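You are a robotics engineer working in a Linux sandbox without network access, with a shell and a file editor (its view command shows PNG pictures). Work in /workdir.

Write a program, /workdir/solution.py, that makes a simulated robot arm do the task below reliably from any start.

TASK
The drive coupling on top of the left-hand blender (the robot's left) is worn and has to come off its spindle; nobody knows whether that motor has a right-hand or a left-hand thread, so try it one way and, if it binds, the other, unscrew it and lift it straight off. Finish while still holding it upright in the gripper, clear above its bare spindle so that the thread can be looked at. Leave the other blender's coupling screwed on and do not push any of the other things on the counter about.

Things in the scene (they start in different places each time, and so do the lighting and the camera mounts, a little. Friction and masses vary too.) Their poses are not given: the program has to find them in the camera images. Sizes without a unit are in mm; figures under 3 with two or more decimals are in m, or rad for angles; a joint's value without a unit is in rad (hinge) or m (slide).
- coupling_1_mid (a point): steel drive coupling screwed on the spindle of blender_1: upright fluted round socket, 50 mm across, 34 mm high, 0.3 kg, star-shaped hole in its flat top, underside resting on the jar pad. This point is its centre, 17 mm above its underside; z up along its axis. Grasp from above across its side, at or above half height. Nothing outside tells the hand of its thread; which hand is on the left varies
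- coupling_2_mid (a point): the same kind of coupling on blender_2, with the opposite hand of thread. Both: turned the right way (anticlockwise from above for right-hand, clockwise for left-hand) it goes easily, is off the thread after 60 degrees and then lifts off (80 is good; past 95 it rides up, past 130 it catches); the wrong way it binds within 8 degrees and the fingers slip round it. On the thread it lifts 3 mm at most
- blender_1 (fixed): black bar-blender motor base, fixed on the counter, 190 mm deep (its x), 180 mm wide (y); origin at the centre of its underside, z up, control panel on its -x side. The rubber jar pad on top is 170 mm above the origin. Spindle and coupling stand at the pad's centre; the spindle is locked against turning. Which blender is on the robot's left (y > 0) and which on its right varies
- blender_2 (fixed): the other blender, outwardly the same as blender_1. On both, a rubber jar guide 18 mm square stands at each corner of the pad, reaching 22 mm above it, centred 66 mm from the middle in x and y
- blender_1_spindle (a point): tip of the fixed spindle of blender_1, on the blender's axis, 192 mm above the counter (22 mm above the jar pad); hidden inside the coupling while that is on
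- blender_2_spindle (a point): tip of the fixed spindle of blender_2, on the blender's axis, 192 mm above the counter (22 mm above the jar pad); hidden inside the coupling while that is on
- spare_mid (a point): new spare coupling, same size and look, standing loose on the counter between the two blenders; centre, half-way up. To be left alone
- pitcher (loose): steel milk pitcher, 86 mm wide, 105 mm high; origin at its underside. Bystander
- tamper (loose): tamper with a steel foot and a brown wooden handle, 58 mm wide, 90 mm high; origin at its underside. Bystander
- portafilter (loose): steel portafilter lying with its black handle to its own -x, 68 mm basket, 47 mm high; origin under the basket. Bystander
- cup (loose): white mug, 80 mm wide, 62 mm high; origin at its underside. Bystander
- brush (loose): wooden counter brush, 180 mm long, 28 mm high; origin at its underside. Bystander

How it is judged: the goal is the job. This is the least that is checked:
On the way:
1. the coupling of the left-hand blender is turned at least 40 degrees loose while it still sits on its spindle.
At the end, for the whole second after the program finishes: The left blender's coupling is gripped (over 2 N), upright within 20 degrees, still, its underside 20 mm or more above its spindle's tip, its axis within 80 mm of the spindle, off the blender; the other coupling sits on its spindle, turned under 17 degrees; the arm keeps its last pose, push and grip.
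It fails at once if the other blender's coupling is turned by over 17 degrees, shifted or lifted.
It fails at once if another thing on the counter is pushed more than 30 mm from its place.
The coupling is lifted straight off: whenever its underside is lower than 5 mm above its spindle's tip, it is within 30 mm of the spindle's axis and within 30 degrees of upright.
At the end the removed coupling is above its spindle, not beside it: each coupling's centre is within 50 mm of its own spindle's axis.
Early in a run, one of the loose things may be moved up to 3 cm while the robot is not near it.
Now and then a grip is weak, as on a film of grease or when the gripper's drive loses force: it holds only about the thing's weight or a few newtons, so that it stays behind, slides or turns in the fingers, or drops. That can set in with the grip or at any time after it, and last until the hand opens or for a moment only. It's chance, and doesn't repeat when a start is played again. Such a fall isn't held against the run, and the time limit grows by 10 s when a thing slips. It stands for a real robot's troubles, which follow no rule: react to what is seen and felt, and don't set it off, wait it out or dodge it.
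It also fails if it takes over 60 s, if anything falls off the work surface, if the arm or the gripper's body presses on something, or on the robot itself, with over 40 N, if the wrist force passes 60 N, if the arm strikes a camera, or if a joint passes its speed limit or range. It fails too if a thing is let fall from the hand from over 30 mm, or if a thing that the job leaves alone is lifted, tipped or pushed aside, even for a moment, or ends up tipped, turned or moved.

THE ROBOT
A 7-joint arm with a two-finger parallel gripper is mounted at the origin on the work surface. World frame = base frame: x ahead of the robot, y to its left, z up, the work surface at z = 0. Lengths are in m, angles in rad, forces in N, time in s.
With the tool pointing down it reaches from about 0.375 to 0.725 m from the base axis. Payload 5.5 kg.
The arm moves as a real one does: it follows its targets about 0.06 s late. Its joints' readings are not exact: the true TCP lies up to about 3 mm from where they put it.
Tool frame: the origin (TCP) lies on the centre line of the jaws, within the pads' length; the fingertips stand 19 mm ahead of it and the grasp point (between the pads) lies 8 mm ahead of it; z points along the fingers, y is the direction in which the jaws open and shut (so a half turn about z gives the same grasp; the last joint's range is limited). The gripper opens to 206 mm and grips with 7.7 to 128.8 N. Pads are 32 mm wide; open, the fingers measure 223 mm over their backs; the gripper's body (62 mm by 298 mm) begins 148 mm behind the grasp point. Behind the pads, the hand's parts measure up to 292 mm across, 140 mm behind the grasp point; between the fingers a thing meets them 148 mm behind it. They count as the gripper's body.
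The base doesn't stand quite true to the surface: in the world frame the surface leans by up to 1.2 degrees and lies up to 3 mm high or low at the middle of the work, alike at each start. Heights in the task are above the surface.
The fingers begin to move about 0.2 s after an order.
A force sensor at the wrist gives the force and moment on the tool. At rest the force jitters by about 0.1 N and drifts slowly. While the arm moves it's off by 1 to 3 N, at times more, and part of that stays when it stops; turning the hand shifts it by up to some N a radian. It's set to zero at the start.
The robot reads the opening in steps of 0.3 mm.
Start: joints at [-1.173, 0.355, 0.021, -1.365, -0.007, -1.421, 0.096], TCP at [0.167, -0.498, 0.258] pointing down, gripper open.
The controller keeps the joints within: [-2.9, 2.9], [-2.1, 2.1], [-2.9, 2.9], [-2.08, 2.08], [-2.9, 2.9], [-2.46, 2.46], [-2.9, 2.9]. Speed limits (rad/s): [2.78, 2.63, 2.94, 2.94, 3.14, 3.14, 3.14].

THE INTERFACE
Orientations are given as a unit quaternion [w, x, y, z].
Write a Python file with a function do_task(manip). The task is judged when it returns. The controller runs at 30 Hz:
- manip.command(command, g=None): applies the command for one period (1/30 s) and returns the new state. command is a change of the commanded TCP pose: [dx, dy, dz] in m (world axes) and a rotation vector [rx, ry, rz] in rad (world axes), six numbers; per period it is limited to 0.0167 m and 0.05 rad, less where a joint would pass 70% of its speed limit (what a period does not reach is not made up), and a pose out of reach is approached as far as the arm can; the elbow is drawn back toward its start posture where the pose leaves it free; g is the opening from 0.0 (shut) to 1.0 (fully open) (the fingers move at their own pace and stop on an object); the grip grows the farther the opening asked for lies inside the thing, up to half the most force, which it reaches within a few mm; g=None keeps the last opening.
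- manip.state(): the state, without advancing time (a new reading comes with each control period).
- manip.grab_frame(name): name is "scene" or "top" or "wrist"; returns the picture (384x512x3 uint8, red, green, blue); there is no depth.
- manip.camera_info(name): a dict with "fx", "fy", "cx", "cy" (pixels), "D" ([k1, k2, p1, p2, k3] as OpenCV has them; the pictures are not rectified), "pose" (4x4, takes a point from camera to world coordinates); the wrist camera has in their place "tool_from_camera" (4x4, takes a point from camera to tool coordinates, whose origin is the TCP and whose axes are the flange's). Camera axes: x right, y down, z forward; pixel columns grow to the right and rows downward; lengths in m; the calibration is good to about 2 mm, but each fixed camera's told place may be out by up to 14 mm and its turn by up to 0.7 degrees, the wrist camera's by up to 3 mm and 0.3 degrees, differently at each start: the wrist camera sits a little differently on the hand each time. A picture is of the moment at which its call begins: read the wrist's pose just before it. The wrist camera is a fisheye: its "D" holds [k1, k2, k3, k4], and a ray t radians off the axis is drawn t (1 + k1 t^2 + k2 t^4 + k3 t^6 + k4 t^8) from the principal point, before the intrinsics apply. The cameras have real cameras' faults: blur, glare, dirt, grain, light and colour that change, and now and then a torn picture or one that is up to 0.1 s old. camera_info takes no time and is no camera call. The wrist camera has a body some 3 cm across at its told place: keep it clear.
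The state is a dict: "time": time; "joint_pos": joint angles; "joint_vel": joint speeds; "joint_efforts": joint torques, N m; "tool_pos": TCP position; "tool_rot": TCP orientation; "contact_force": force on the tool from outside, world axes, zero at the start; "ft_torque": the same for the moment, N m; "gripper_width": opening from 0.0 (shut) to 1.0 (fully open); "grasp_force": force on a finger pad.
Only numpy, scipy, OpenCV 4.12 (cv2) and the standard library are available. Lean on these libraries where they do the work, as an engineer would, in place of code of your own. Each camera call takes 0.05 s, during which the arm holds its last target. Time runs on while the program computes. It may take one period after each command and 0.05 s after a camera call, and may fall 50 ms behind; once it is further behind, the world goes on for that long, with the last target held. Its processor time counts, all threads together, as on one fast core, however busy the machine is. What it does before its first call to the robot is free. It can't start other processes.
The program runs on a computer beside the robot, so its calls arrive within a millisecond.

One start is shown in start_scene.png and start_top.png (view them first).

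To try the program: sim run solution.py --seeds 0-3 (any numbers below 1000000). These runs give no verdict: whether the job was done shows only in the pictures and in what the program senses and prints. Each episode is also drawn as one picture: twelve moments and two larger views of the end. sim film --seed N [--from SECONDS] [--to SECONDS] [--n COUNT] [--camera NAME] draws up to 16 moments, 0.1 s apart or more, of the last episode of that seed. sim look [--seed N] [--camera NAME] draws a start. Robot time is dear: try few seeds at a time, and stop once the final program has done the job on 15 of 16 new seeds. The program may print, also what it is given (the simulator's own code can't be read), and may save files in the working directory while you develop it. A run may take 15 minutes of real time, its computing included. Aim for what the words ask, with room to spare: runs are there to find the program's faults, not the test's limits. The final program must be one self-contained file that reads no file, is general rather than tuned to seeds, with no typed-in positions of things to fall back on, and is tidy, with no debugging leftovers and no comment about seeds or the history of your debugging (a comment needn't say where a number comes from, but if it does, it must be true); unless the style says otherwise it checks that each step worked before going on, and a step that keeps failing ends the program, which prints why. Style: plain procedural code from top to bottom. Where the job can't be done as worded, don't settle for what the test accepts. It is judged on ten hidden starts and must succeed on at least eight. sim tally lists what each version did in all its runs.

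View /workdir/start_scene.png

View /workdir/start_top.png

```bash
cd /workdir; ls -la; sim --help; sim run --help; sim look --help; nproc; python3 -c "import cv2,scipy;print(cv2.__version__,scipy.__version__)"
```

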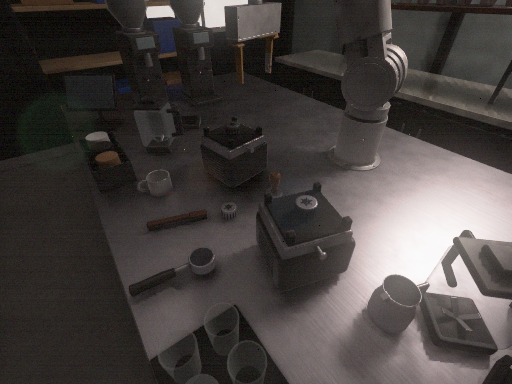

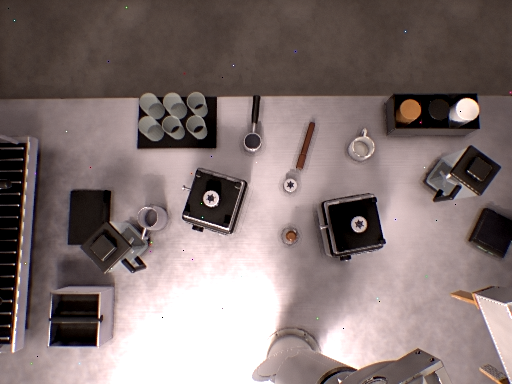

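```text
total 580
drwxr-xr-x  3 agent agent   4096 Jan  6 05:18 .
drwxr-xr-x 23 root  root    4096 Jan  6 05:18 ..
drwxr-xr-x  2 agent agent   4096 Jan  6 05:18 pics
-rw-r--r--  1 agent agent 323337 Jan  1  1970 start_scene.png
-rw-r--r--  1 agent agent 256646 Jan  1  1970 start_top.png
usage: sim [-h] {run,look,film,tally} ...

positional arguments:
  {run,look,film,tally}

options:
  -h, --help            show this help message and exit
usage: sim run [-h] [--seeds SEEDS] [--film] program

positional arguments:
  program

options:
  -h, --help     show this help message and exit
  --seeds SEEDS
  --film
usage: sim look [-h] [--seed SEED] [--camera CAMERA]

options:
  -h, --help       show this help message and exit
  --seed SEED
  --camera CAMERA
4
4.12.0 1.16.1
```

```bash
cd /workdir; mkdir -p d; cat > probe.py <<'E'
import numpy as np, cv2, pickle, time
def do_task(manip):
    s=manip.state(); print(s)
    out={'s':s}
    for n in ['scene','top','wrist']:
        i=manip.camera_info(n); print(n,i); out[n]=(i,[manip.grab_frame(n) for _ in range(3)])
    pickle.dump(out,open('d/p_%d.pkl'%(time.time()*1000),'wb'))
E
sim run probe.py --seeds 0-1; ls d pics; for s in 2 3 4 5 6 7 8 9; do sim look --seed $s --camera top; done
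```

```text
seed 0: ran (1.75 s)
  peaks (forces smoothed over 0.04 s; joint_speed as a share of its limit): {'wrist_N': 0.03, 'joint_speed': 0.0}
  printed:
    {'time': 0.0, 'joint_pos': array([-1.17250706,  0.35516823,  0.02126924, -1.36593144, -0.0073335 ,
           -1.42152165,  0.09551374]), 'joint_vel': array([-0.00147055, -0.00064254, -0.00101557, -0.00032394,  0.00048113,
            0.00289792,  0.00050049]), 'joint_efforts': array([-3.22108301e-02, -6.33566208e+01, -3.44407055e+00,  2.89471562e+01,
           -2.11672367e+00,  8.03099470e-02,  5.18211286e-03]), 'tool_pos': array([ 0.1669818 , -0.49734843,  0.25710367]), 'tool_rot': array([-3.02100324e-04,  8.11845299e-01, -5.83872400e-01, -3.74146065e-04]), 'contact_force': array([0., 0., 0.]), 'ft_torque': array([-0.00201315, -0.00130218, -0.0030281 ]), 'grasp_force': 0.0, 'gripper_width': 0.9999513618677043}
    scene {'fx': 263.04, 'fy': 263.04, 'cx': 255.5, 'cy': 191.5, 'D': array([-0.0076,  0.0103,  0.    ,  0.    ,  0.    ]), 'pose': array([[-0.82794616,  0.36949431, -0.4218757 ,  0.88384269],
           [ 0.56041524,  0.57325445, -0.59775756,  0.54253525],
           [ 0.02097411, -0.73133665, -0.68169406,  0.61997737],
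           [ 0.        ,  0.        ,  0.        ,  1.        ]])}
    top {'fx': 345.69066666666663, 'fy': 345.25333333333333, 'cx': 259.22266666666667, 'cy': 191.72933333333333, 'D': array([-0.0562 ,  0.06441,  0.0006 ,  0.00081, -0.02084]), 'pose': array([[-0.01302158, -0.99156193,  0.12897824,  0.45361816],
           [-0.99990267,  0.01355882,  0.00328813,  0.0946122 ],
           [-0.00500918, -0.12892287, -0.99164197,  1.26847969],
           [ 0.        ,  0.        ,  0.        ,  1.        ]])}
    wrist {'fx': 204.34285714285716, 'fy': 205.0285714285714, 'cx': 255.5, 'cy': 191.5, 'D': array([-0.0314, -0.0143,  0.    ,  0.    ]), 'tool_from_camera': array([[ 2.67332301e-04, -9.74644749e-01, -2.23757774e-01,
             8.35751652e-02],
           [ 9.99998724e-01,  6.13012903e-04, -1.47542515e-03,
            -2.23393325e-02],
           [ 1.57518178e-03, -2.23757094e-01,  9.74643669e-01,
            -2.38030863e-01],
           [ 0.00000000e+00,  0.00000000e+00,  0.00000000e+00,
             1.00000000e+00]])}
seed 1: ran (1.75 s)
  peaks (forces smoothed over 0.04 s; joint_speed as a share of its limit): {'wrist_N': 0.03, 'joint_speed': 0.0}
  printed:
    {'time': 0.0, 'joint_pos': array([-1.17249817,  0.35517637,  0.02125684, -1.36594029, -0.00733099,
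           -1.42149814,  0.09549617]), 'joint_vel': array([-1.24899744e-03, -7.98799790e-05,  1.87498614e-03,  9.86739200e-04,
            6.71309317e-04,  1.74790264e-03,  9.34545737e-04]), 'joint_efforts': array([-3.14520788e-02, -6.33509750e+01, -3.44135640e+00,  2.89538770e+01,
           -2.11169443e+00,  8.24783413e-02,  5.09371435e-03]), 'tool_pos': array([ 0.16698298, -0.49735247,  0.25709665]), 'tool_rot': array([-2.99774087e-04,  8.11849539e-01, -5.83866507e-01, -3.71781240e-04]), 'contact_force': array([0., 0., 0.]), 'ft_torque': array([ 0.00298816, -0.00683678,  0.00202273]), 'grasp_force': 0.0, 'gripper_width': 0.9999513618677043}
    scene {'fx': 263.04, 'fy': 263.04, 'cx': 255.5, 'cy': 191.5, 'D': array([-0.0076,  0.0103,  0.    ,  0.    ,  0.    ]), 'pose': array([[-0.8074185 ,  0.38928867, -0.44331671,  0.88989035],
           [ 0.58981205,  0.55049343, -0.59082885,  0.52374997],
           [ 0.01403996, -0.73851968, -0.67408573,  0.57379377],
           [ 0.        ,  0.        ,  0.        ,  1.        ]])}
    top {'fx': 345.69066666666663, 'fy': 345.25333333333333, 'cx': 259.22266666666667, 'cy': 191.72933333333333, 'D': array([-0.0562 ,  0.06441,  0.0006 ,  0.00081, -0.02084]), 'pose': array([[-0.01976869, -0.99014685,  0.13863053,  0.42628432],
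           [-0.99968997,  0.02167496,  0.01225438,  0.10811091],
           [-0.01513845, -0.1383453 , -0.99026835,  1.28339549],
           [ 0.        ,  0.        ,  0.        ,  1.        ]])}
    wrist {'fx': 204.34285714285716, 'fy': 205.0285714285714, 'cx': 255.5, 'cy': 191.5, 'D': array([-0.0314, -0.0143,  0.    ,  0.    ]), 'tool_from_camera': array([[ 2.67332301e-04, -9.74644749e-01, -2.23757774e-01,
             8.35751373e-02],
           [ 9.99998724e-01,  6.13012903e-04, -1.47542515e-03,
            -2.23389609e-02],
           [ 1.57518178e-03, -2.23757094e-01,  9.74643669e-01,
            -2.38030478e-01],
           [ 0.00000000e+00,  0.00000000e+00,  0.00000000e+00,
             1.00000000e+00]])}
2 run
d:
p_1799212730685.pkl
p_1799212730697.pkl

pics:
picture: /workdir/pics/look_1.png
picture: /workdir/pics/look_2.png
picture: /workdir/pics/look_3.png
picture: /workdir/pics/look_4.png
picture: /workdir/pics/look_5.png
picture: /workdir/pics/look_6.png
picture: /workdir/pics/look_7.png
picture: /workdir/pics/look_8.png
```

```bash
cd /workdir; python3 -c "
import cv2,numpy as np,pickle,glob
ims=[cv2.imread('pics/look_%d.png'%i) for i in range(1,9)]
print(ims[0].shape)
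ims=[cv2.resize(i,(512,384)) for i in ims]
P=[pickle.load(open(f,'rb')) for f in sorted(glob.glob('d/p_*'))]
ims+= [P[0]['top'][1][0][...,::-1]]
cv2.imwrite('m.png',np.vstack([np.hstack(ims[i:i+3]) for i in (0,3,6)]))
cv2.imwrite('m2.png',np.vstack([np.hstack([p[n][1][0][...,::-1] for n in ['scene','top','wrist']]) for p in P]))
"
```

View /workdir/m.png

View /workdir/m2.png

```text
(384, 512, 3)
```

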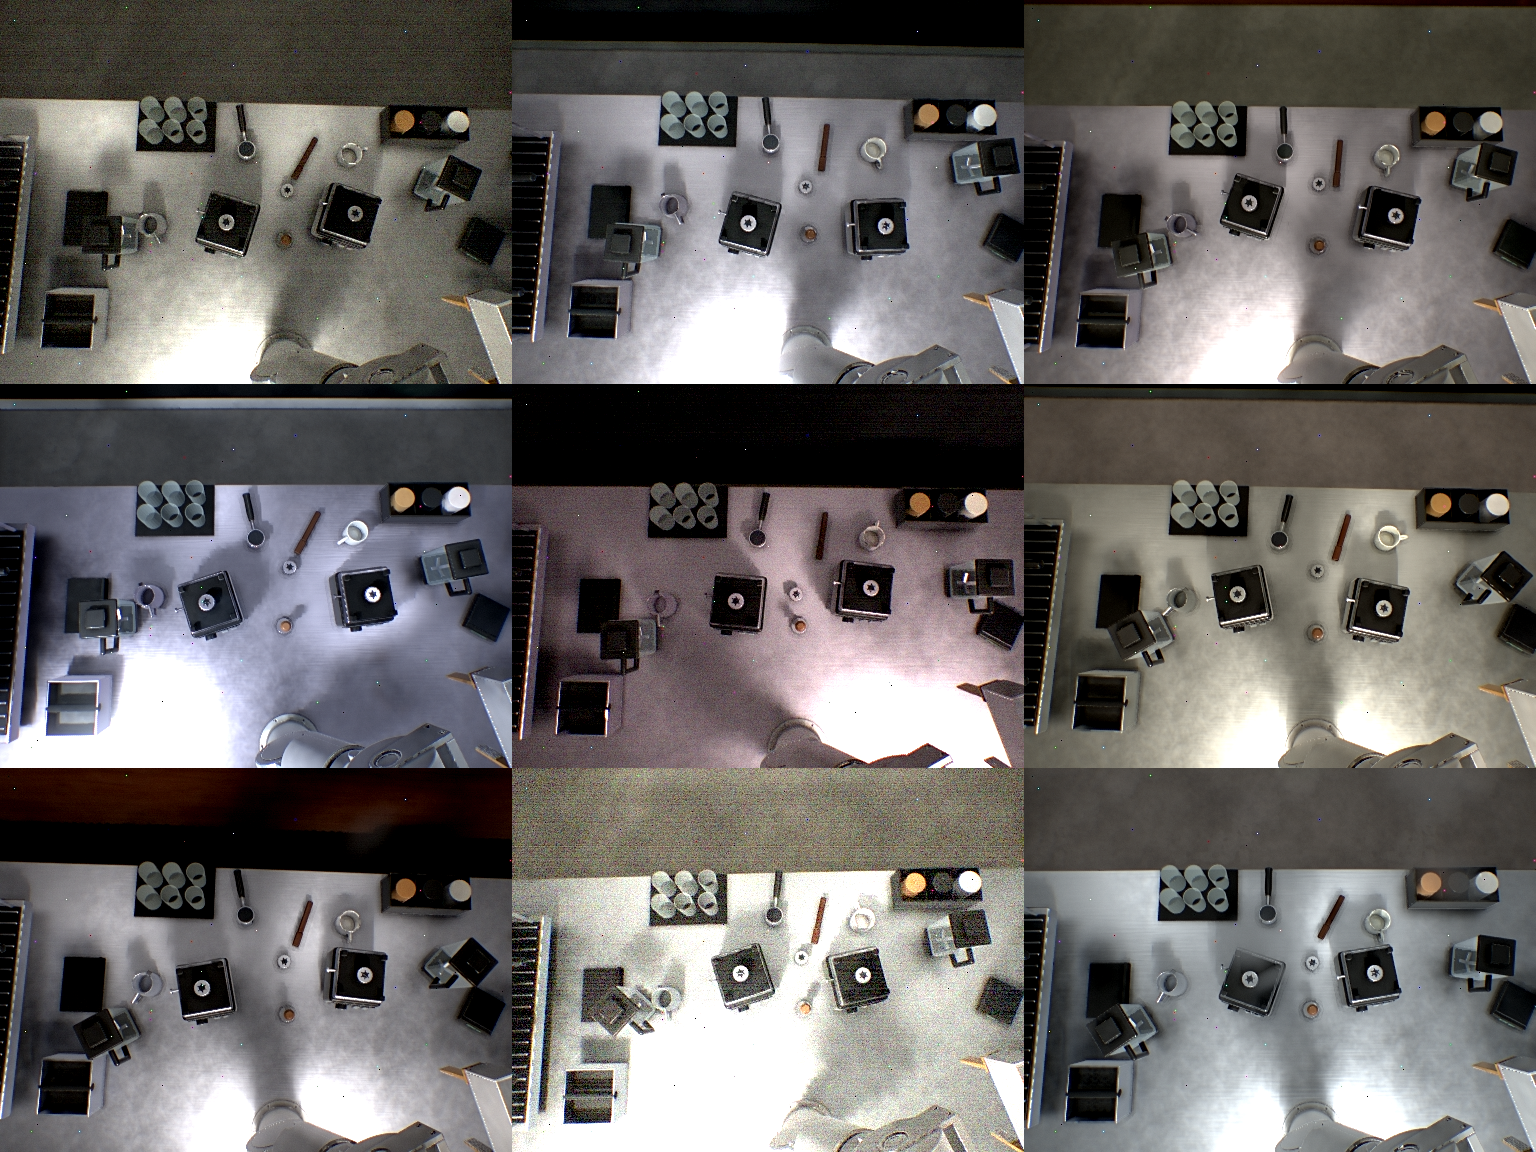

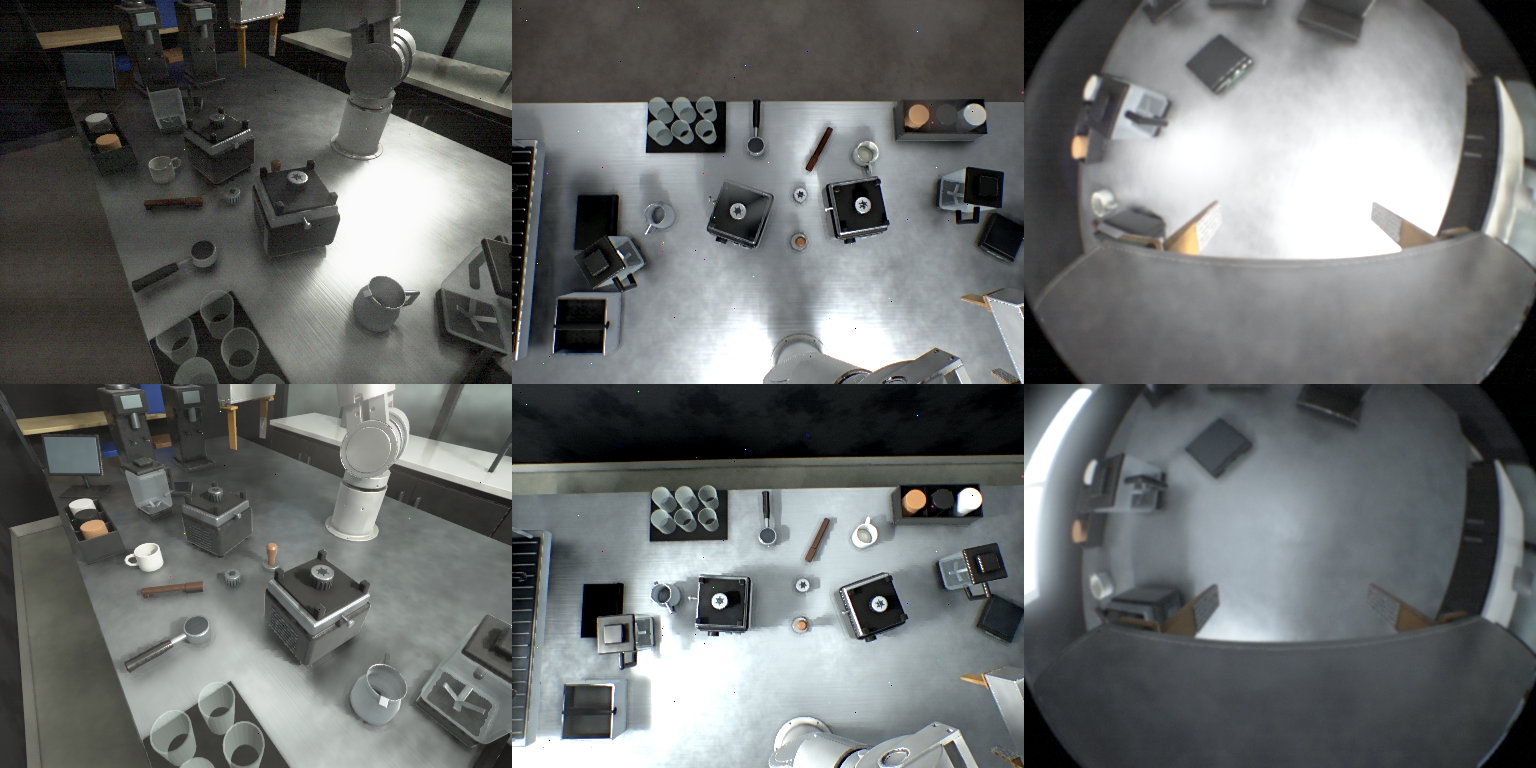

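```bash
cd /workdir; cat > t1.py <<'E'
import cv2,numpy as np,pickle,glob
P=[pickle.load(open(f,'rb')) for f in sorted(glob.glob('d/p_*'))]
def det(img,info):
    res=0.002
    xs=np.arange(0.2,0.9,res); ys=np.arange(-0.6,0.6,res)
    X,Y=np.meshgrid(xs,ys)
    T=np.linalg.inv(info['pose']); K=np.array([[info['fx'],0,info['cx']],[0,info['fy'],info['cy']],[0,0,1]])
    p=np.stack([X,Y,0*X+.204],-1).reshape(-1,3)@T[:3,:3].T+T[:3,3]
    uv=cv2.projectPoints(p,np.zeros(3),np.zeros(3),K,info['D'])[0].reshape(*X.shape,2).astype(np.float32)
    g=cv2.remap(cv2.cvtColor(img,cv2.COLOR_RGB2GRAY).astype(np.float32),uv,None,cv2.INTER_LINEAR)
    a=np.arange(-26,27)*res; r=np.hypot(*np.meshgrid(a,a))
    t=(np.clip((r-.006)/.009,0,1)*(r<.025)).astype(np.float32); t=cv2.GaussianBlur(t,(0,0),1)
    s=cv2.matchTemplate(g,t,cv2.TM_CCOEFF_NORMED)
    out=[]
    for k in range(4):
        _,v,_,(i,j)=cv2.minMaxLoc(s); out.append((round(v,2),round(xs[i+26],3),round(ys[j+26],3))); cv2.circle(s,(i,j),30,-1,-1)
    return [tuple(map(float,o)) for o in out]
for p in P: print(det(p['top'][1][0],p['top'][0]))
for i in range(1,9): print(det(cv2.imread('pics/look_%d.png'%i)[...,::-1].copy(),P[0]['top'][0]))
E
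python3 t1.py
```

```text
[(0.96, 0.548, -0.184), (0.92, 0.534, 0.202), (0.62, 0.828, -0.374), (0.52, 0.84, -0.548)]
[(0.96, 0.482, -0.212), (0.95, 0.502, 0.286), (0.61, 0.818, -0.356), (0.51, 0.828, -0.536)]
[(0.95, 0.522, -0.196), (0.94, 0.5, 0.202), (0.67, 0.816, -0.374), (0.64, 0.822, -0.544)]
[(0.96, 0.496, 0.172), (0.95, 0.482, -0.252), (0.61, 0.832, -0.41), (0.5, 0.8, 0.262)]
[(0.97, 0.514, -0.246), (0.96, 0.56, 0.206), (0.65, 0.808, -0.392), (0.58, 0.7, -0.498)]
[(0.95, 0.53, -0.252), (0.91, 0.512, 0.264), (0.61, 0.838, -0.366), (0.51, 0.83, -0.54)]
[(0.97, 0.516, 0.21), (0.96, 0.55, -0.21), (0.63, 0.828, -0.384), (0.51, 0.776, 0.294)]
[(0.97, 0.488, -0.208), (0.95, 0.538, 0.24), (0.63, 0.814, -0.41), (0.52, 0.782, 0.266)]
[(0.97, 0.508, 0.276), (0.97, 0.542, -0.226), (0.64, 0.81, -0.374), (0.56, 0.806, -0.544)]
[(0.94, 0.542, -0.184), (0.91, 0.552, 0.194), (0.64, 0.834, -0.364), (0.55, 0.84, -0.536)]
```

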